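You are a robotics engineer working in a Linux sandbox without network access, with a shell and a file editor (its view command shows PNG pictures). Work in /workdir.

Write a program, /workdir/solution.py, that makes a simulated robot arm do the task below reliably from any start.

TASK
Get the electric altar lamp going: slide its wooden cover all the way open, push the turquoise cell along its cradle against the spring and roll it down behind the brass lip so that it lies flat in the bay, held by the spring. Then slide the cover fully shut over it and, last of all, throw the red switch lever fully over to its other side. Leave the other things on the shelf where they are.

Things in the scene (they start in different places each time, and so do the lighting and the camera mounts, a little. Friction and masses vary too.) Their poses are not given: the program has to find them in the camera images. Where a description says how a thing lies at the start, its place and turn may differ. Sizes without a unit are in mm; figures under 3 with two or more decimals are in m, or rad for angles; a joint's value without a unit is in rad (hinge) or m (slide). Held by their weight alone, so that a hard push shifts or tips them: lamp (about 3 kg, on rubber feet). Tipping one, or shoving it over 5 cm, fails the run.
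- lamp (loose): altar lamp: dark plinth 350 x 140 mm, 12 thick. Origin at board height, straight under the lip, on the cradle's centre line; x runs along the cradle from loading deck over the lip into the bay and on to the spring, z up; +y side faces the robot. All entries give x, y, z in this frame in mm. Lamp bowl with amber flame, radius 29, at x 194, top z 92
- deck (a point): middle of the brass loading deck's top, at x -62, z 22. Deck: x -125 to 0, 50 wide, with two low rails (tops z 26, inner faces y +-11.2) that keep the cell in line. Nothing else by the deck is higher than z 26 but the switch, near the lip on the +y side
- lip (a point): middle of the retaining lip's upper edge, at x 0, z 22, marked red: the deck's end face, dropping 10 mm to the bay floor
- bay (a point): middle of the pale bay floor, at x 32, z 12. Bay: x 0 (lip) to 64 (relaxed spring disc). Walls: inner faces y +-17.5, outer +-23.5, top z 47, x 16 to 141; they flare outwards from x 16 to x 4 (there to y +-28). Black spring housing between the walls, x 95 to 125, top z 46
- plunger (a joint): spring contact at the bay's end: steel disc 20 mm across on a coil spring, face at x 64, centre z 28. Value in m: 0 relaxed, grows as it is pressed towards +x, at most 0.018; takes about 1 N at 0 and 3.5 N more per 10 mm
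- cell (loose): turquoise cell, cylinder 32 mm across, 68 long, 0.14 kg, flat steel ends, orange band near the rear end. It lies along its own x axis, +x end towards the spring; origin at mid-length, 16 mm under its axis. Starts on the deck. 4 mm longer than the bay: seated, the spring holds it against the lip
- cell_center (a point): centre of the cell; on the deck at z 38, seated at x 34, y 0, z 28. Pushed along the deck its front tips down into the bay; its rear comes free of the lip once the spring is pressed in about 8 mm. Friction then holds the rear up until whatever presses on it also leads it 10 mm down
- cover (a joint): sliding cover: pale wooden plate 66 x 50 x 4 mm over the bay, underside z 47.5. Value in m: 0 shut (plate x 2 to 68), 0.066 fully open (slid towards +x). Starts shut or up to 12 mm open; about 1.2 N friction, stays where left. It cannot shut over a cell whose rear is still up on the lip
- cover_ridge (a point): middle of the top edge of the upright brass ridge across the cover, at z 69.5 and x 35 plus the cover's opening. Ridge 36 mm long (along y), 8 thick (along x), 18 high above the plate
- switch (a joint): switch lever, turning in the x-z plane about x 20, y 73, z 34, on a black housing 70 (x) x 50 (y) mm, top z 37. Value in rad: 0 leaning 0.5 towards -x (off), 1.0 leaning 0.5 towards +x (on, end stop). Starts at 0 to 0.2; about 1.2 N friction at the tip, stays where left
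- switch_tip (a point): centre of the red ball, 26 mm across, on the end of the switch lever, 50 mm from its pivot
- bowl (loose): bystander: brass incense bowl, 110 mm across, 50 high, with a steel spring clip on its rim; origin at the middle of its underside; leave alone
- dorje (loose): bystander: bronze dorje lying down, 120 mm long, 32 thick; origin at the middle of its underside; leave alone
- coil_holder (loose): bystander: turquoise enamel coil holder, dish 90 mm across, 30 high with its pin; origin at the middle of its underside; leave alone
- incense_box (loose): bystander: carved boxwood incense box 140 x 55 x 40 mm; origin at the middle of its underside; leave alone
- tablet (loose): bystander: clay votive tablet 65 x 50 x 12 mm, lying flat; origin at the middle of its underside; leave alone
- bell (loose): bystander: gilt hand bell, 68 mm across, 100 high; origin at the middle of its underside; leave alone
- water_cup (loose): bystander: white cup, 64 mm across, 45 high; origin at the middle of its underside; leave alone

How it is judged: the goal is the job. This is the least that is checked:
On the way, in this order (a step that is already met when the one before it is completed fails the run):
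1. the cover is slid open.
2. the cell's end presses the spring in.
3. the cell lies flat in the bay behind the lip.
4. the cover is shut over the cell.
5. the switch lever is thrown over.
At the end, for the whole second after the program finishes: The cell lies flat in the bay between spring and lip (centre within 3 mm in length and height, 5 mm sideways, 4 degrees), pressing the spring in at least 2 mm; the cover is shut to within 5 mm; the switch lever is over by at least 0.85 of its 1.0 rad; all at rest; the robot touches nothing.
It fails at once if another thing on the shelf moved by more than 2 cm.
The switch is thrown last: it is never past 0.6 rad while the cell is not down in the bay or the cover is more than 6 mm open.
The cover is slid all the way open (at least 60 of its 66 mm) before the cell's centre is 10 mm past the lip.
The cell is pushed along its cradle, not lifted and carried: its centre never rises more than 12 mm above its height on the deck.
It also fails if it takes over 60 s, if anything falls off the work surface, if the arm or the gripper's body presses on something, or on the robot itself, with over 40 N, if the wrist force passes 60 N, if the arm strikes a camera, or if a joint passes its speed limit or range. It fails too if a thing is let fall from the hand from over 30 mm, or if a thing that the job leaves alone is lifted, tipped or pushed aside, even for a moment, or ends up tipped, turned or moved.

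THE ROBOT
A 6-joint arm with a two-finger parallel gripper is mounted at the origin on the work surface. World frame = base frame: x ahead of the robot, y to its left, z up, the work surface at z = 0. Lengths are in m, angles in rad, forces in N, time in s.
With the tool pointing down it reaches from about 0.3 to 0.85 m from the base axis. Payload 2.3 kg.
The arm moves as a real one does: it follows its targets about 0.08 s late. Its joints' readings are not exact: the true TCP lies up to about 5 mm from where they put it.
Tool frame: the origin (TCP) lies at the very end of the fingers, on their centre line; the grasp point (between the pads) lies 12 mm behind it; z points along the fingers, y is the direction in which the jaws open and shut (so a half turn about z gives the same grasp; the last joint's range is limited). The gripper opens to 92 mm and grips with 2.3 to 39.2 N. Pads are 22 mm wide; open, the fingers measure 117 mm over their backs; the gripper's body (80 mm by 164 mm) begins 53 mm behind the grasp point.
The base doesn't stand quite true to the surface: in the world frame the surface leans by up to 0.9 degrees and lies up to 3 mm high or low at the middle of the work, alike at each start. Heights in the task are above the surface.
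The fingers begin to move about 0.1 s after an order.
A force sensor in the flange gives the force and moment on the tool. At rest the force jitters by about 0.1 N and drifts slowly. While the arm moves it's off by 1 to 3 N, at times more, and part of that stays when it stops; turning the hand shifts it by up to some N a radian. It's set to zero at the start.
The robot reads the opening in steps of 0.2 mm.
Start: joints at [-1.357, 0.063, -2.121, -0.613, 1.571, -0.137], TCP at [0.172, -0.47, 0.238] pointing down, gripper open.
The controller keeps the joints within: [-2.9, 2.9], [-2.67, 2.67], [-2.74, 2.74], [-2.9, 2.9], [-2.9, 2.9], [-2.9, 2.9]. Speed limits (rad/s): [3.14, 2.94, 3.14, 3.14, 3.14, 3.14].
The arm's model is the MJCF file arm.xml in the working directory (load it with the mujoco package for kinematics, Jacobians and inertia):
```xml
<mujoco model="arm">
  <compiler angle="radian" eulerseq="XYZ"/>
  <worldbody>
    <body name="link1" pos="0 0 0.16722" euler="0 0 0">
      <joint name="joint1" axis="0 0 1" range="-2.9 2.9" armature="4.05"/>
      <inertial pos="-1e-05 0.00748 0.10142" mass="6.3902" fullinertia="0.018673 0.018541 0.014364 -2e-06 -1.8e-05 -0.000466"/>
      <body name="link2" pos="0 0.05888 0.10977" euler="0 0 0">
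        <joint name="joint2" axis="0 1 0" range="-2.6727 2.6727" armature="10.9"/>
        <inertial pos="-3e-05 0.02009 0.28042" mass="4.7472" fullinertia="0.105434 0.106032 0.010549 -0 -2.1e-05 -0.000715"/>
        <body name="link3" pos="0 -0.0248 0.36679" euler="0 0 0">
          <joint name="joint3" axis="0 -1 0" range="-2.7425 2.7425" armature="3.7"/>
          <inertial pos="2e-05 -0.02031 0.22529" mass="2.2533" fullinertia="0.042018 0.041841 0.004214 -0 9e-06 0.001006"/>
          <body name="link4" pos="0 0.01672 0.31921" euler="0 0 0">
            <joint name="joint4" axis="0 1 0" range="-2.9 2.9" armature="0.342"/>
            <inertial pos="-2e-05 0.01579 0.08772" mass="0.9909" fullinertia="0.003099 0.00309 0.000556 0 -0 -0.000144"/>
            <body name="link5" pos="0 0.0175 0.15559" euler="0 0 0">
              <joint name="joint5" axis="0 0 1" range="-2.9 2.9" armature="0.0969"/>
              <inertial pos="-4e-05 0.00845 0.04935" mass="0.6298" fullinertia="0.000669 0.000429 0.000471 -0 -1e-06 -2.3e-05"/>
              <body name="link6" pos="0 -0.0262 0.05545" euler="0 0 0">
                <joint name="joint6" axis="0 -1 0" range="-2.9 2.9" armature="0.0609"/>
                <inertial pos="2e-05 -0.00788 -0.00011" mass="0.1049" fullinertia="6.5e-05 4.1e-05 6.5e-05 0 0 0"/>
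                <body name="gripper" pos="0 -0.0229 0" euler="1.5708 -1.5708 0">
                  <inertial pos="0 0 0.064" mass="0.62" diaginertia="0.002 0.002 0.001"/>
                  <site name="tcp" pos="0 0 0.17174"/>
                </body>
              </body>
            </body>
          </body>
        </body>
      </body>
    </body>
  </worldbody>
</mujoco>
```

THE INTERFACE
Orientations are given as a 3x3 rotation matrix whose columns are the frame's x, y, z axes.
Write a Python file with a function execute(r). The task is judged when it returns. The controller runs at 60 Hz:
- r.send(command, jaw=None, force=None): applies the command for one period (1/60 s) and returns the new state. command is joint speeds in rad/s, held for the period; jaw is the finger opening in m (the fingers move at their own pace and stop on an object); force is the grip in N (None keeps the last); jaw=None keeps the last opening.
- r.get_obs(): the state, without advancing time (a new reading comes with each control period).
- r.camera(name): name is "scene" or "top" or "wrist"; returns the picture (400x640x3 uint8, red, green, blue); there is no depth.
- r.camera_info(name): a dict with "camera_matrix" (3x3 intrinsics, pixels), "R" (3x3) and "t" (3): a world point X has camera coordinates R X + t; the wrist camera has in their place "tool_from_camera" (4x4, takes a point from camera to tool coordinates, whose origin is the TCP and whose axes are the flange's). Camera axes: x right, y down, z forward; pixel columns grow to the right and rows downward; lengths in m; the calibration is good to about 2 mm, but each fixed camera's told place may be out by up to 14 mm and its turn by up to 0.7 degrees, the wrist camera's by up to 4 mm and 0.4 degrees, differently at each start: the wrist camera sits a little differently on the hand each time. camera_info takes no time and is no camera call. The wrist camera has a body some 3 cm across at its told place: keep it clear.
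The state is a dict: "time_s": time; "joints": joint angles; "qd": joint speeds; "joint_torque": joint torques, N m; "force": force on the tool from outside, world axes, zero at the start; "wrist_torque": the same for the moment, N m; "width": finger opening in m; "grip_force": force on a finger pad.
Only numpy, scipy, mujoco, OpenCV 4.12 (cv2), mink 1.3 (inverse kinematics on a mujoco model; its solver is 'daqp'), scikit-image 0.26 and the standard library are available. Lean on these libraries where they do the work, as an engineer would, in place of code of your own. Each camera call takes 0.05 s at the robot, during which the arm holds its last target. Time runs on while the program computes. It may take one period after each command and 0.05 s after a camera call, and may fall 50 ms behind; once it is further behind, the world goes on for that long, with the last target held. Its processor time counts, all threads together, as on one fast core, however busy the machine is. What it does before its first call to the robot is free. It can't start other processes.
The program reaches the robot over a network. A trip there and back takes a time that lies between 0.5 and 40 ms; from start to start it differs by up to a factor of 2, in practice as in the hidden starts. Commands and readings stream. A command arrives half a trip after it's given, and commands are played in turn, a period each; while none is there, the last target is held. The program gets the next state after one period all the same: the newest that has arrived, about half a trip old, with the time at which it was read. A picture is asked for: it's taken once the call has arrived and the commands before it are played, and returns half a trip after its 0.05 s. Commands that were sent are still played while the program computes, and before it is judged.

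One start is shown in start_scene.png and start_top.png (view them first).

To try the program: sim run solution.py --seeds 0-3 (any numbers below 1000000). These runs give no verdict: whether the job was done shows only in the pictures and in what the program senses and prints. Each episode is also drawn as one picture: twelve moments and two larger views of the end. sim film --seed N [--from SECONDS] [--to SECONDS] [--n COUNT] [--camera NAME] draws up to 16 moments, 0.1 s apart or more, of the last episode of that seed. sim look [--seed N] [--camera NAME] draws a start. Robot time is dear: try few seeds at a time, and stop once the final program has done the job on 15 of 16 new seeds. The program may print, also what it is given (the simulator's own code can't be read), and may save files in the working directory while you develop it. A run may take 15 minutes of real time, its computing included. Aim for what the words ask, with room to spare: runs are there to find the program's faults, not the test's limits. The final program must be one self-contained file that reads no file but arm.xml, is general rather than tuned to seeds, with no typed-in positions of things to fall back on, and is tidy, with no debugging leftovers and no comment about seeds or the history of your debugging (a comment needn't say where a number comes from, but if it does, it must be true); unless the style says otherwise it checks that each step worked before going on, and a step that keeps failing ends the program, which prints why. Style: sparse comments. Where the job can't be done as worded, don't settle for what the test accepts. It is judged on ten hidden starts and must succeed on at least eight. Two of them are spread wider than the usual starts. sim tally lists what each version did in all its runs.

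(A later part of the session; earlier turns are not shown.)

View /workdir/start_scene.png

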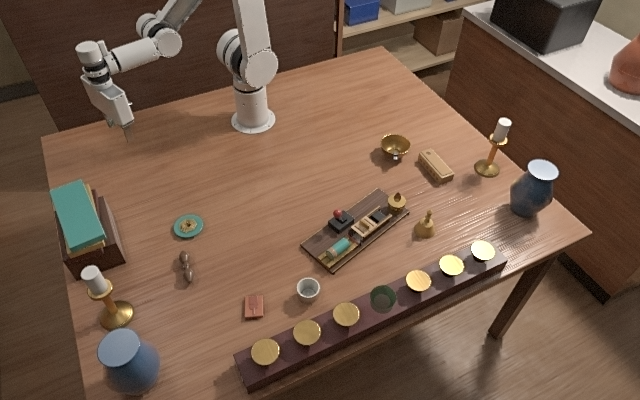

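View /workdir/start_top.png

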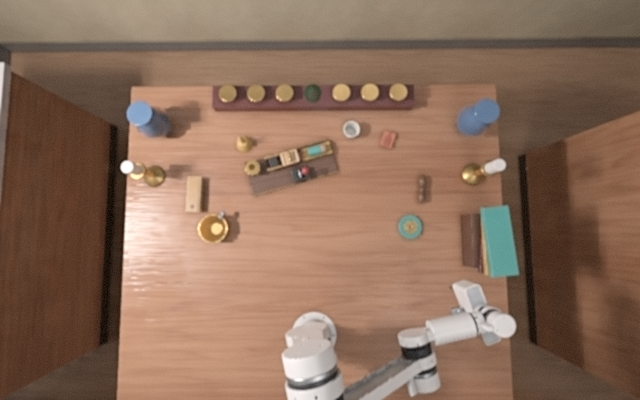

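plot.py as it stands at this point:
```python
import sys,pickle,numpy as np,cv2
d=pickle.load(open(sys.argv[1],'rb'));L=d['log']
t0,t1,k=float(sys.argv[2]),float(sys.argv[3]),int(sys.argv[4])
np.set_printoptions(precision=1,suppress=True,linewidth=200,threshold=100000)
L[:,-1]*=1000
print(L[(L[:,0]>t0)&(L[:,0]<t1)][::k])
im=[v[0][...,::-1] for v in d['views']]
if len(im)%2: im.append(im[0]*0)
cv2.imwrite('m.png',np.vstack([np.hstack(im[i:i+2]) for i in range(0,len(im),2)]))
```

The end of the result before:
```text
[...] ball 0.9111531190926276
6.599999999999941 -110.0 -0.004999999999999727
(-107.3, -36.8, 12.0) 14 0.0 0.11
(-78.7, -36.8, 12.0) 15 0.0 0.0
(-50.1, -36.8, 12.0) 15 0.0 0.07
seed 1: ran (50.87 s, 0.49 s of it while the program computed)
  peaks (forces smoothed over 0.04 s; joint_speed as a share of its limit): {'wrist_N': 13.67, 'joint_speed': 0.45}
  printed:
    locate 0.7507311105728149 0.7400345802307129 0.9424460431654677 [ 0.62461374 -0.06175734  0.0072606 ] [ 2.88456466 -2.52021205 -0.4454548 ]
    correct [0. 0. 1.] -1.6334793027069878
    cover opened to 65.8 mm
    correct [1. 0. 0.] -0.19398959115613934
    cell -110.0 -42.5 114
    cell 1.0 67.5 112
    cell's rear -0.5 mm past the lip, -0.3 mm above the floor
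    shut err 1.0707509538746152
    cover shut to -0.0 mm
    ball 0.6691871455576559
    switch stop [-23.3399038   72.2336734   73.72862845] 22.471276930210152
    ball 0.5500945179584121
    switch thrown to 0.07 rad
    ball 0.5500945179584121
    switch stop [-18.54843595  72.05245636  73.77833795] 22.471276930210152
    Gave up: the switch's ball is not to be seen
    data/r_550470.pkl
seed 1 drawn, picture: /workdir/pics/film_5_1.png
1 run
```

```bash
cd /workdir; python plot.py data/r_550470.pkl 8 52 9
```

View /workdir/m.png

```text
[[   8.    21.1    0.    89.5   20.9   -1.2   92.1    4.3   -2.3    0.1    0.4]
 [   8.2   21.1    0.    88.    20.9   -1.2   92.     0.1   -0.3    0.     0.4]
 [   8.3   21.1    0.    81.2   20.7   -1.7   88.1    0.4    0.4    0.6    0.4]
 [   8.5   21.1    0.    71.    21.1   -0.8   76.9    0.3    0.1    0.1    0.4]
 [   8.6   21.1    0.    62.6   21.2    0.    65.2    0.5   -0.1   -0.3    0.4]
 [   8.8   21.1    0.    59.6   21.1    0.    59.4    0.3   -0.1   -0.2    0.4]
 [   8.9   21.1    0.    59.5   21.    -0.3   59.4    0.2    0.1    0.2    0.4]
 [   9.1   21.1    0.    59.5   20.9   -0.5   59.9    0.3    0.1   -0.1    0.4]
 [   9.2   21.1    0.    59.1   20.9   -0.5   60.    -0.    -0.     0.1    0.4]
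 [   9.4   21.1    0.    58.3   20.7   -0.8   60.2    0.2    0.1    0.1    0.4]
 [   9.5   21.1    0.    57.6   20.8   -0.7   58.9    0.1   -0.     0.     0.4]
 [   9.7   21.1    0.    56.8   20.8   -0.6   57.8   -0.    -0.     0.4    0.4]
 [   9.8   21.1    0.    56.1   20.8   -0.6   57.     0.1    0.1    0.5    0.4]
 [  10.    21.1    0.    55.3   20.8   -0.6   56.3    0.1    0.2    0.2    0.4]
 [  10.1   21.1    0.    54.6   20.8   -0.5   55.4    0.    -0.1    0.4    0.4]
 [  10.3   21.1    0.    53.8   20.9   -0.4   54.6   -0.1   -0.3    0.2    0.4]
 [  10.4   21.1    0.    53.1   20.9   -0.5   53.9    0.    -0.2    0.2    0.4]
 [  10.6   21.1    0.    52.3   20.9   -0.5   53.1    0.    -0.1    0.2    0.4]
 [  10.7   21.1    0.    51.6   20.8   -0.5   52.4   -0.    -0.2    0.2    0.4]
 [  10.9   21.1    0.    50.8   20.9   -0.5   51.6    0.1   -0.2    0.2    0.4]
 [  11.    21.1    0.    50.1   20.8   -0.5   50.9   -0.1   -0.3    0.2    0.4]
 [  11.2   21.1    0.    49.3   20.8   -0.5   50.1    0.1   -0.4   -0.1    0.4]
 [  11.3   21.1    0.    50.9   20.7   -0.6   51.5    1.1    5.3    6.9    0.4]
 [  11.5   21.1    0.    55.1   20.8   -0.4   52.1   -0.2   -0.2   -0.1    0.4]
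 [  11.6   21.1    0.    56.5   20.7   -0.7   57.     0.1    0.2   -0.1    0.4]
 [  11.8   21.8    0.    56.5   20.7   -0.8   57.9   -0.1   -0.1   -0.3    0.4]
 [  11.9   24.7    0.    56.5   21.5   -0.3   57.3   -0.2   -0.2    0.     0.4]
 [  12.1   30.3    0.    56.5   26.6    0.3   55.8   -0.5   -0.4    0.     0.4]
 [  12.2   38.5    0.    56.5   33.9    0.2   56.    -1.5    0.4   -1.2    0.4]
 [  12.4   48.4    0.    56.5   43.3   -0.1   56.5   -2.1    0.3   -1.5    0.4]
 [  12.5   58.6    0.    56.5   53.7   -0.3   56.8   -1.6    1.    -0.8    0.4]
 [  12.7   68.1    0.    56.5   63.8   -0.4   56.8   -1.7    1.    -1.     0.4]
 [  12.8   75.5    0.    56.5   72.2   -0.5   56.9   -1.6    0.9   -1.1    0.4]
 [  13.    80.2    0.    56.5   78.3   -0.5   56.9   -1.5    0.4   -0.8    0.4]
 [  13.1   82.2    0.    56.5   81.4   -0.6   57.    -1.     0.7   -1.     0.4]
 [  13.3   82.5    0.    56.5   82.2   -0.6   57.    -1.4    0.9   -0.9    0.4]
 [  13.4   83.3    0.    56.5   82.5   -0.6   57.    -1.4    1.    -0.6    0.4]
 [  13.6   84.     0.    56.5   83.4   -0.6   57.    -1.4    0.3   -0.9    0.4]
 [  13.7   84.7    0.    56.5   84.2   -0.6   57.    -1.5    0.3   -0.9    0.4]
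 [  13.9   85.5    0.    56.5   85.    -0.6   57.    -1.3    0.2   -1.4    0.4]
 [  14.    86.2    0.    56.5   85.7   -0.6   57.    -1.5   -0.    -1.     0.4]
 [  14.2   87.     0.    56.5   86.5   -0.6   57.    -1.2    0.2   -0.8    0.4]
 [  14.3   87.7    0.    56.5   87.2   -0.6   57.    -1.1    0.    -0.8    0.4]
 [  14.5   88.5    0.    56.5   88.    -0.6   57.    -1.3    0.3   -1.3    0.4]
 [  14.6   89.2    0.    56.5   88.3   -0.5   57.    -3.7   -0.6   -2.2    0.4]
 [  14.8   89.3    0.    56.5   88.3   -0.5   57.    -6.4   -1.7   -3.5    0.4]
 [  14.9   86.7    0.    56.5   88.3   -0.5   57.    -4.9   -2.    -3.3    0.4]
 [  15.1   84.6    0.    56.5   86.9   -0.6   57.3   -0.2   -0.1   -0.2    0.4]
 [  15.2   84.6    0.    58.3   85.2   -0.9   57.7   -0.2    0.1   -0.1    0.4]
 [  15.4   84.6    0.    74.    85.5    1.1   61.3   -0.3   -0.3   -1.3    0.4]
 [  15.5   84.6    0.    97.3   85.     0.3   85.1   -0.    -0.1   -0.3    0.4]
 [  15.7   84.6    0.   109.4   84.2   -1.9  109.6    0.3    0.3    0.2    0.4]
 [  15.8   84.     0.4  110.3   84.2   -1.6  113.2    0.2   -0.3   -0.3    0.4]
 [  16.    75.7    5.9  114.8   81.3    1.7  110.3    0.5   -0.6   -0.1    0.4]
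 [  16.1   56.4   18.9  125.1   67.1   12.1  117.4   -0.     0.4   -1.1    0.4]
 [  16.3   33.2   34.5  137.6   43.5   26.9  132.6    0.9   -0.2   -0.2    0.4]
 [  16.4   16.    46.   146.8   21.6   41.1  145.3   -0.    -0.2    0.2    0.4]
 [  16.6   10.1   49.9  149.9   10.2   48.5  151.1   -0.1    0.3   -0.3    0.4]
 [  16.7   10.    50.   150.     9.2   49.6  150.8    0.2   -0.1    0.     0.4]
 [  16.9   10.    50.   150.     9.3   49.8  150.1    0.1   -0.    -0.1    0.4]
 [  17.1    9.6   49.8  149.7    9.8   49.7  150.1   -0.     0.2    0.1    0.4]
 [  17.2    2.2   47.1  145.9    8.6   49.4  147.8    1.1   -0.1   -0.2    0.4]
 [  17.4  -15.9   40.5  136.7   -4.9   43.9  142.4    0.1    0.3   -0.7    0.4]
 [  17.5  -43.1   30.6  122.8  -28.8   35.4  129.9    0.1   -0.2   -0.1    0.4]
 [  17.7  -73.7   19.4  107.2  -58.6   24.9  113.7    0.6    0.5   -0.1    0.4]
 [  17.8 -100.9    9.5   93.3  -88.9   13.6   98.3   -0.1   -0.    -0.1    0.4]
 [  18.  -119.1    2.9   84.1 -112.4    5.3   85.8    0.1   -0.6   -0.4    0.4]
 [  18.1 -126.4    0.2   80.3 -124.9    0.8   79.3   -0.2   -0.7    0.1    0.4]
 [  18.3 -127.     0.    80.  -127.2   -0.2   79.5   -0.    -0.1    0.2    0.4]
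 [  18.4 -127.     0.    80.  -127.5   -0.6   81.2   -0.1   -0.1    0.1    0.4]
 [  18.6 -127.     0.    79.9 -127.5   -0.6   81.3    0.    -0.1   -0.2    0.4]
 [  18.7 -127.     0.    77.2 -127.4   -0.5   81.    -0.2   -0.1   -0.2    0.4]
 [  18.9 -127.     0.    69.1 -127.9   -1.1   76.2   -0.1   -0.3    0.6    0.4]
 [  19.  -127.     0.    58.2 -127.3   -0.4   64.     0.1   -0.2    0.     0.4]
 [  19.2 -127.     0.    49.2 -127.     0.1   52.1   -0.6    0.1   -0.4    0.4]
 [  19.3 -127.     0.    45.3 -127.     0.1   45.5   -0.3   -0.8   -0.5    0.4]
 [  19.5 -127.     0.    45.  -127.2   -0.1   44.9   -0.2   -0.7   -0.1    0.4]
 [  19.6 -127.     0.    45.  -127.2   -0.2   45.1   -0.3   -0.4   -0.1    0.4]
 [  19.8 -127.    -0.    45.  -127.2   -0.2   45.3    0.2    0.    -0.2    0.4]
 [  19.9 -126.5    0.    45.  -127.3   -0.3   45.4    0.1   -0.1   -0.4    0.4]
 [  20.1 -124.8    0.    45.  -127.    -0.6   46.     0.2    0.2   -0.2    0.4]
 [  20.2 -121.3    0.    44.9 -124.    -0.5   45.6    0.3    0.    -0.     0.4]
 [  20.4 -116.     0.    44.8 -119.2   -0.4   45.4   -0.1   -0.1   -0.3    0.4]
 [  20.5 -108.7    0.    44.7 -112.8   -0.5   45.3   -0.5   -0.4   -0.2    0.4]
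 [  20.7  -99.9    0.    44.5 -104.6   -0.5   45.2   -0.9    0.2    0.2    0.4]
 [  20.8  -89.7    0.    44.3  -94.9   -0.5   45.    -0.5   -0.1    0.5    0.4]
 [  21.   -78.7    0.    44.1  -84.1   -0.5   44.7   -0.6   -0.1    0.1    0.4]
 [  21.1  -67.5    0.    43.9  -73.    -0.5   44.5   -0.7    0.     0.3    0.4]
 [  21.3  -56.6    0.    43.7  -61.8   -0.5   44.3   -0.4    0.    -0.1    0.4]
 [  21.4  -46.6    0.    43.5  -51.3   -0.5   44.1   -0.7    0.1    0.3    0.4]
 [  21.6  -37.9    0.    43.3  -41.9   -0.5   43.8   -0.3   -0.2    0.1    0.4]
 [  21.7  -30.8    0.    43.2  -34.    -0.4   43.6    0.2   -0.1    0.     0.4]
 [  21.9  -25.7    0.    43.1  -28.    -0.4   43.5    0.    -0.1    0.2    0.4]
 [  22.   -22.5    0.    43.   -24.    -0.5   43.5   -0.3   -0.    -0.7    0.4]
 [  22.2  -20.9    0.    43.   -21.8   -0.5   43.4   -0.1   -0.3   -0.5    0.4]
 [  22.3  -20.5   -0.    43.   -20.9   -0.5   43.4   -0.5   -0.3   -0.3    0.4]
 [  22.5  -20.4    0.    43.   -20.9   -0.5   43.5   -0.4   -0.3   -0.4    0.4]
 [  22.6  -19.4    0.    43.   -20.5   -0.5   43.5   -0.1   -0.3   -0.     0.4]
 [  22.8  -16.9    0.    43.   -18.6   -0.5   43.4   -0.6   -0.3   -0.3    0.4]
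 [  22.9  -13.1    0.    43.   -15.3   -0.5   43.5   -0.1   -0.6   -0.2    0.4]
 [  23.1   -8.9    0.    43.   -11.2   -0.4   43.5   -1.    -0.1   -0.7    0.4]
 [  23.2   -5.1    0.    43.    -7.5   -0.5   43.7   -2.8   -0.6   -0.6    0.4]
 [  23.4   -2.6    0.    43.    -4.4   -0.5   43.7   -3.7    0.2   -0.3    0.4]
 [  23.5   -1.6    0.    43.    -2.7   -0.5   43.7   -4.5   -0.3   -0.3    0.4]
 [  23.7   -1.5   -0.    43.    -2.2   -0.5   43.6   -4.8   -0.2   -0.2    0.4]
 [  23.8   -1.5    0.    42.5   -2.1   -0.5   43.6   -4.6   -0.2   -0.2    0.4]
 [  24.    -1.5    0.    40.9   -2.1   -0.9   43.5   -4.7   -0.4   -0.3    0.4]
 [  24.1   -1.5    0.    38.3   -2.    -0.6   40.7   -4.8    0.    -0.2    0.4]
 [  24.3   -1.5    0.    35.2   -1.8   -0.3   37.    -5.    -0.3   -0.     0.4]
 [  24.4   -1.5    0.    32.3   -1.7   -0.1   33.8   -5.3   -0.3    0.1    0.4]
 [  24.6   -1.5    0.    30.4   -1.8   -0.5   31.9   -4.6    0.     5.4    0.4]
 [  24.7   -1.5    0.    29.6   -1.9   -0.6   30.8   -4.7    0.     5.7    0.4]
 [  24.9   -1.5    0.    29.5   -1.9   -0.6   30.6   -4.6    0.3    6.5    0.4]
 [  25.    -2.3    0.    29.5   -1.9   -0.7   30.6   -4.4    0.3    5.7    0.4]
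 [  25.2   -4.8    0.    29.5   -2.3   -1.1   30.5   -3.     0.1    4.2    0.4]
 [  25.3   -8.5    0.    29.5   -5.6   -0.8   29.9   -2.3   -0.4    3.2    0.4]
 [  25.5  -12.2    0.    29.5   -9.7   -0.5   29.4   -0.1   -0.2    0.7    0.4]
 [  25.6  -14.7    0.    29.5  -12.9   -0.1   29.     0.5   -0.2   -0.1    0.4]
 [  25.8  -15.5    0.    29.5  -15.1   -0.4   29.6    0.2   -0.4   -0.2    0.4]
 [  25.9  -15.5    0.    31.6  -15.5   -0.3   29.6    0.6   -0.5   -0.2    0.4]
 [  26.1  -15.5    0.    46.8  -15.1    0.4   35.3   -0.    -0.7   -1.2    0.4]
 [  26.2  -15.5    0.    60.7  -16.2   -1.6   57.8    0.1   -0.7   -0.5    0.4]
 [  26.4  -14.8    0.    62.   -16.7   -2.5   67.7    0.3   -0.7    0.2    0.4]
 [  26.5   -2.7    0.    62.   -12.     0.3   61.8   -0.2   -0.1   -0.9    0.4]
 [  26.7   12.     0.    62.     5.8    1.2   59.8    0.1   -0.2   -0.4    0.4]
 [  26.8   14.     0.    61.8   15.2    0.1   61.9    0.4   -0.1    0.     0.4]
 [  27.    14.     0.    57.9   14.8   -0.7   61.6    0.2    0.     0.1    0.4]
 [  27.1   14.    -0.    56.    14.4   -0.3   56.2    0.1   -0.1   -0.2    0.4]
 [  27.3   14.    -0.    56.    14.2    0.    55.1    0.    -0.1   -0.2    0.4]
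 [  27.4   14.    -0.    56.    13.9   -0.3   56.     0.2    0.1    0.     0.4]
 [  27.6   14.     0.    55.    13.7   -0.7   56.5   -0.    -0.    -0.     0.4]
 [  27.7   14.     0.    53.9   13.6   -0.8   55.7   -0.1   -0.1    0.3    0.4]
 [  27.9   14.     0.    52.9   13.7   -0.6   54.     0.2   -0.     0.4    0.4]
 [  28.    14.     0.    51.8   13.7   -0.5   52.8    0.2   -0.2    0.3    0.4]
 [  28.2   14.     0.    50.8   13.7   -0.5   51.8   -0.1   -0.3    0.2    0.4]
 [  28.3   14.     0.    49.7   13.7   -0.5   50.7   -0.3   -0.2    0.3    0.4]
 [  28.5   14.     0.    48.7   13.7   -0.5   49.6   -0.4   -0.     0.3    0.4]
 [  28.6   14.     0.    47.6   13.8   -0.5   48.5   -0.3   -0.1    0.4    0.4]
 [  28.8   14.     0.    46.6   13.8   -0.5   47.5    0.1    0.1    0.1    0.4]
 [  28.9   14.     0.    45.5   13.8   -0.5   46.4    0.    -0.1    0.2    0.4]
 [  29.1   14.     0.    44.5   13.8   -0.4   45.3    0.2   -0.3    0.2    0.4]
 [  29.2   14.     0.    43.4   13.8   -0.4   44.3    0.2   -0.1    0.2    0.4]
 [  29.4   14.     0.    42.4   13.6   -0.9   43.8    1.6    0.8    3.6    0.4]
 [  29.5   14.     0.    42.4   13.5   -1.5   43.7    3.2    0.8    7.7    0.4]
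 [  29.7   14.     0.    44.4   13.5   -1.3   43.9    1.7   -0.4    2.5    0.4]
 [  29.8   14.     0.    45.1   13.5   -1.    45.4    0.1    0.3    0.     0.4]
 [  30.    14.     0.    53.    13.7   -0.5   46.8   -0.    -0.2   -0.3    0.4]
 [  30.1   14.     0.    76.    14.3    0.8   61.2    0.1   -0.2   -0.7    0.4]
 [  30.3   14.     0.   100.    14.2    0.4   89.6    0.1    0.1    0.1    0.4]
 [  30.4   14.     0.   109.8   13.3   -1.3  111.4    0.3   -0.5    0.6    0.4]
 [  30.6   13.9    1.2  111.    13.6   -0.8  112.1   -0.1   -0.1   -0.     0.4]
 [  30.7   13.    13.   120.4   13.5    5.4  111.6    0.1   -0.5   -0.3    0.4]
 [  30.9   11.4   32.8  136.3   12.4   23.3  125.6   -0.2    0.    -0.3    0.4]
 [  31.    10.2   47.3  147.8   10.5   41.9  143.7   -0.6   -0.    -0.3    0.4]
 [  31.2   10.    50.   150.     9.5   49.5  152.1   -0.1    0.4    0.1    0.4]
 [  31.3   10.    50.   150.     9.8   50.3  149.1   -0.3   -0.1    0.2    0.4]
 [  31.5   10.    50.   150.     9.7   50.1  148.5   -0.2   -0.     0.3    0.4]
 [  31.7   12.9   48.7  148.3   10.    49.8  149.1   -0.3    0.1    0.1    0.4]
 [  31.8   25.8   42.9  141.    16.7   44.9  148.1   -0.8    0.5    0.7    0.4]
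 [  32.    48.8   32.6  127.8   36.1   36.9  136.4   -0.3    0.4    0.1    0.4]
 [  32.1   76.5   20.1  112.1   63.6   26.3  119.1   -0.1    0.2   -0.5    0.4]
 [  32.3  101.1    9.1   98.    91.6   15.2  102.    -0.2    1.    -0.1    0.4]
 [  32.4  116.5    2.2   89.2  111.9    5.5   90.5    0.7   -0.4   -0.5    0.4]
 [  32.6  121.2    0.    86.6  120.7    0.4   86.5    0.    -0.1   -0.1    0.4]
 [  32.7  121.3    0.    86.5  121.4   -0.4   86.8   -0.2    0.4    0.1    0.4]
 [  32.9  121.3    0.    86.5  121.3   -0.6   87.2   -0.3    0.3    0.2    0.4]
 [  33.   121.3    0.    86.   121.3   -0.6   87.2    0.2    0.    -0.     0.4]
 [  33.2  121.3    0.    81.1  121.    -1.5   86.8    0.2    0.2    0.2    0.4]
 [  33.3  121.3    0.    71.5  120.8   -2.    78.9   -0.3   -0.5    0.6    0.4]
 [  33.5  121.3    0.    61.9  121.3   -0.5   66.     0.5   -0.3    0.     0.4]
 [  33.6  121.3    0.    57.   121.5    0.    57.5    0.4    0.1   -0.1    0.4]
 [  33.8  121.3    0.    56.5  121.3   -0.4   56.3    0.2   -0.4   -0.     0.4]
 [  33.9  121.3    0.    56.5  121.1   -0.6   56.9    0.1   -0.1    0.     0.4]
 [  34.1  121.3    0.    56.5  121.1   -0.6   57.1   -0.    -0.     0.     0.4]
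 [  34.2  120.5    0.    56.5  120.9   -0.6   57.1    0.     0.     0.     0.4]
 [  34.4  117.7    0.    56.5  119.3   -0.3   57.1    0.     0.3    0.2    0.4]
 [  34.5  112.2    0.    56.5  115.    -0.3   57.5    0.5   -0.1    0.1    0.4]
 [  34.7  104.2    0.    56.5  108.2   -0.6   57.3    1.9    0.8    1.7    0.4]
 [  34.8   94.4    0.    56.5   99.    -0.7   57.2    1.9    0.7    1.6    0.4]
 [  35.    83.9    0.    56.5   88.5   -0.7   57.2    1.6    0.4    1.9    0.4]
 [  35.1   73.7    0.    56.5   78.    -0.7   57.2    1.8   -0.2    1.9    0.4]
 [  35.3   65.1    0.    56.5   68.5   -0.7   57.1    1.7   -0.2    1.4    0.4]
 [  35.4   58.7    0.    56.5   61.    -0.6   57.     2.    -1.2    1.2    0.4]
 [  35.6   55.     0.    56.5   56.1   -0.5   57.     1.5   -1.2    1.4    0.4]
 [  35.7   53.6    0.    56.5   53.8   -0.5   56.9    1.5   -0.8    1.2    0.4]
 [  35.9   53.3    0.    56.5   53.4   -0.5   56.9    1.7   -0.8    1.2    0.4]
 [  36.    52.6    0.    56.5   53.    -0.5   56.9    1.8   -0.8    1.     0.4]
 [  36.2   51.8    0.    56.5   52.    -0.5   56.9    1.7   -0.4    1.1    0.4]
 [  36.3   51.1    0.    56.5   51.2   -0.5   56.9    1.8   -0.5    1.     0.4]
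 [  36.5   50.3    0.    56.5   50.5   -0.5   56.9    1.5   -0.4    1.1    0.4]
 [  36.6   49.6    0.    56.5   49.7   -0.5   56.9    1.5   -0.3    0.7    0.4]
 [  36.8   48.8    0.    56.5   49.    -0.5   56.9    1.5   -0.5    0.9    0.4]
 [  36.9   48.1    0.    56.5   48.6   -0.5   56.9    3.8    1.1    2.9    0.4]
 [  37.1   48.     0.    56.5   48.6   -0.6   56.9    6.5    2.7    4.8    0.4]
 [  37.2   50.6    0.    56.5   48.6   -0.6   56.9    4.7    2.2    3.9    0.4]
 [  37.4   52.7    0.    56.5   50.2   -0.3   56.4    0.3   -0.1    0.2    0.4]
 [  37.5   52.8    0.    58.3   51.9    0.    56.3   -0.    -0.2   -0.     0.4]
 [  37.7   52.8    0.    74.    52.5    0.7   62.3    0.1   -0.5   -0.8    0.4]
 [  37.8   52.8    0.    97.3   52.8    1.    84.9    0.3   -0.2   -0.7    0.4]
 [  38.    52.8    0.   109.4   52.    -1.1  109.3    0.5    0.4    1.     0.4]
 [  38.1   52.3    0.6  110.5   52.1   -1.2  113.1    0.2    0.2    0.1    0.4]
 [  38.3   45.1    8.9  117.1   50.8    2.8  110.8    0.4   -1.2   -0.6    0.4]
 [  38.4   30.5   26.   130.8   39.1   17.2  121.3    0.5   -0.5    0.1    0.4]
 [  38.6   16.4   42.6  144.1   22.7   35.1  138.8    0.4   -0.9    0.1    0.4]
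 [  38.7   10.3   49.7  149.8   11.4   47.3  150.3    0.1    0.2    0.2    0.4]
 [  38.9   10.    50.   150.     9.4   49.6  151.2    0.1   -0.2    0.     0.4]
 [  39.    10.    50.   150.     9.6   50.   149.2    0.1   -0.1    0.2    0.4]
 [  39.2    9.2   50.4  149.5    9.6   50.   149.2    0.2    0.1    0.4    0.4]
 [  39.4   -1.6   55.7  142.5    5.9   50.7  148.9    1.3   -0.2    0.5    0.4]
 [  39.5  -20.8   65.3  130.1  -11.    59.4  137.8    0.7   -0.2    0.4    0.4]
 [  39.7  -34.3   72.   121.3  -29.6   70.5  122.8   -0.3   -0.3   -0.4    0.4]
 [  39.8  -36.3   73.   119.9  -37.1   73.8  118.3    0.3    0.3   -0.     0.4]
 [  40.   -36.3   73.   112.4  -37.9   72.1  119.7   -0.1    0.1    0.4    0.4]
 [  40.1  -36.3   73.   102.6  -37.3   72.   108.5    0.2    0.7    0.3    0.4]
 [  40.3  -36.3   73.   102.   -35.7   74.1   98.7    0.5   -0.1   -0.2    0.4]
 [  40.4  -36.3   73.   102.   -36.2   73.2  101.6    0.1    0.     0.6    0.4]
 [  40.6  -36.3   73.   101.7  -36.5   72.7  102.7    0.    -0.    -0.2    0.4]
 [  40.7  -36.3   73.    97.4  -37.    71.9  102.5   -0.1   -0.    -0.1    0.4]
 [  40.9  -36.3   73.    88.2  -37.5   71.1   95.6    0.     0.     0.5    0.4]
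 [  41.   -36.3   73.    78.3  -36.6   72.5   82.7    0.3   -0.1    0.5    0.4]
 [  41.2  -36.3   73.    72.7  -36.3   73.1   73.5   -0.3   -0.3    0.     0.4]
 [  41.3  -36.3   73.    72.   -36.5   72.7   71.7    0.1   -0.2    0.3    0.4]
 [  41.5  -36.3   73.    72.   -36.6   72.5   72.4    0.1    0.4    0.5    0.4]
 [  41.6  -36.3   73.    72.   -36.7   72.4   72.7    0.    -0.1   -0.2    0.4]
 [  41.8  -35.9   73.    72.   -36.7   72.4   72.6   -0.1   -0.    -0.1    0.4]
 [  41.9  -33.9   73.    72.   -35.5   72.5   72.5   -0.2   -0.    -0.3    0.4]
 [  42.1  -30.    73.    72.   -32.5   72.5   72.5   -0.3   -0.3   -0.5    0.4]
 [  42.2  -24.1   73.    72.   -27.4   72.5   72.5   -0.5   -0.1   -0.3    0.4]
 [  42.4  -18.4   73.    72.   -22.9   72.2   74.    -7.9    3.9    7.6    0.4]
 [  42.5  -20.1   73.    72.   -21.1   71.8   75.    -6.3    1.7    6.3    0.4]
 [  42.7  -24.3   73.    72.   -21.5   71.9   74.    -1.    -0.3    0.6    0.4]
 [  42.8  -26.4   73.    72.   -24.9   72.5   72.3   -0.7   -0.3   -0.7    0.4]
 [  43.   -26.4   73.    75.   -26.2   72.7   72.1   -0.2   -0.2   -0.7    0.4]
 [  43.1  -26.4   73.    92.1  -25.3   74.3   79.    -0.     0.3   -1.7    0.4]
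 [  43.3  -26.4   73.   108.   -26.5   72.5  102.5   -0.    -0.1   -0.6    0.4]
 [  43.4  -26.3   72.9  110.2  -27.5   71.   114.4   -0.4   -0.1    0.1    0.4]
 [  43.6  -20.1   69.   116.9  -24.9   72.7  110.6   -0.4    0.6   -0.9    0.4]
 [  43.7   -5.6   59.8  132.9  -13.4   66.4  120.8   -0.9    0.3   -0.6    0.4]
 [  43.9    6.9   51.9  146.6    1.2   54.7  141.5    0.    -0.4   -0.5    0.4]
 [  44.    10.    50.   150.     9.2   48.7  151.8    0.1   -0.3    0.     0.4]
 [  44.2   10.    50.   150.     9.9   49.1  150.7   -0.2   -0.2   -0.5    0.4]
 [  44.3   10.    50.   150.    10.    49.2  150.1   -0.3   -0.1   -0.7    0.4]
 [  44.5    6.2   52.1  147.3    9.4   50.   149.6    0.    -0.4   -0.5    0.4]
 [  44.7   -9.2   60.4  136.5   -0.8   54.5  144.6    0.5   -0.6    0.1    0.4]
 [  44.8  -26.2   69.6  124.5  -19.    65.9  129.2   -0.7   -0.8   -0.4    0.4]
 [  45.   -32.5   73.   120.   -31.7   73.6  118.6   -0.8   -0.2   -1.3    0.4]
 [  45.1  -32.6   73.   117.3  -33.6   73.4  119.1    0.1    0.2   -0.7    0.4]
 [  45.3  -32.6   73.   105.8  -34.4   71.1  115.8   -0.1   -0.1    0.5    0.4]
 [  45.4  -32.6   73.   102.   -32.3   73.7  100.5   -0.4   -0.    -0.6    0.4]
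 [  45.6  -32.6   73.   102.   -32.3   73.6  100.2   -0.6   -0.2   -0.6    0.4]
 [  45.7  -32.6   73.   102.   -32.6   72.9  102.5   -0.2    0.     0.1    0.4]
 [  45.9  -32.6   73.   100.1  -33.    72.4  102.9    0.1    0.1   -0.1    0.4]
 [  46.   -32.6   73.    92.7  -33.7   71.3   99.7   -0.     0.     0.2    0.4]
 [  46.2  -32.6   73.    82.4  -33.4   71.8   88.5    0.3   -0.2    0.2    0.4]
 [  46.3  -32.6   73.    74.5  -32.6   73.    76.7    0.4   -0.2   -0.2    0.4]
 [  46.5  -32.6   73.    72.   -32.6   72.9   71.7    0.5    0.     0.2    0.4]
 [  46.6  -32.6   73.    72.   -32.8   72.6   72.1    0.1   -0.     0.1    0.4]
 [  46.8  -32.6   73.    72.   -32.9   72.4   72.6    0.    -0.1    0.2    0.4]
 [  46.9  -32.4   73.    72.   -32.9   72.4   72.7    0.    -0.2   -0.1    0.4]
 [  47.1  -31.1   73.    72.   -32.4   72.5   72.5    0.1    0.1   -0.     0.4]
 [  47.2  -27.9   73.    72.   -30.1   72.5   72.5   -0.2    0.3   -0.1    0.4]
 [  47.4  -22.5   73.    72.   -25.6   72.5   72.5   -0.3    0.2    0.3    0.4]
 [  47.5  -15.5   73.    72.   -20.1   72.4   73.1   -4.6    1.2    4.3    0.4]
 [  47.7  -14.3   73.    72.   -15.5   71.6   74.5   -4.     0.1    5.1    0.4]
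 [  47.8  -17.8   73.    72.   -15.4   71.7   74.1   -2.3   -0.5    3.1    0.4]
 [  48.   -21.3   73.    72.   -18.6   72.8   71.9    0.2   -0.2   -0.2    0.4]
 [  48.1  -21.8   73.    72.3  -21.6   72.4   72.1    0.1   -0.1    0.1    0.4]
 [  48.3  -21.8   73.    83.2  -21.    73.8   73.4    0.1   -0.1   -0.6    0.4]
 [  48.4  -21.8   73.   102.6  -21.1   73.6   91.5    0.8    0.1   -0.8    0.4]
 [  48.6  -21.8   73.   110.   -22.7   71.2  112.2   -0.3    0.1    0.6    0.4]
 [  48.7  -19.7   71.5  112.7  -22.2   72.   112.1   -0.1    0.    -0.4    0.4]
 [  48.9   -9.    63.8  126.1  -15.3   70.6  113.8   -0.3    0.4   -0.6    0.4]
 [  49.     4.1   54.2  142.6   -2.5   59.   133.7    0.    -0.3   -0.3    0.4]
 [  49.2    9.9   50.1  149.8    7.6   49.8  149.9   -0.2   -0.1    0.4    0.4]
 [  49.3   10.    50.   150.     9.7   49.   151.2    0.     0.1   -0.3    0.4]
 [  49.5   10.    50.   150.     9.9   49.3  150.1   -0.3    0.1   -0.4    0.4]]
```

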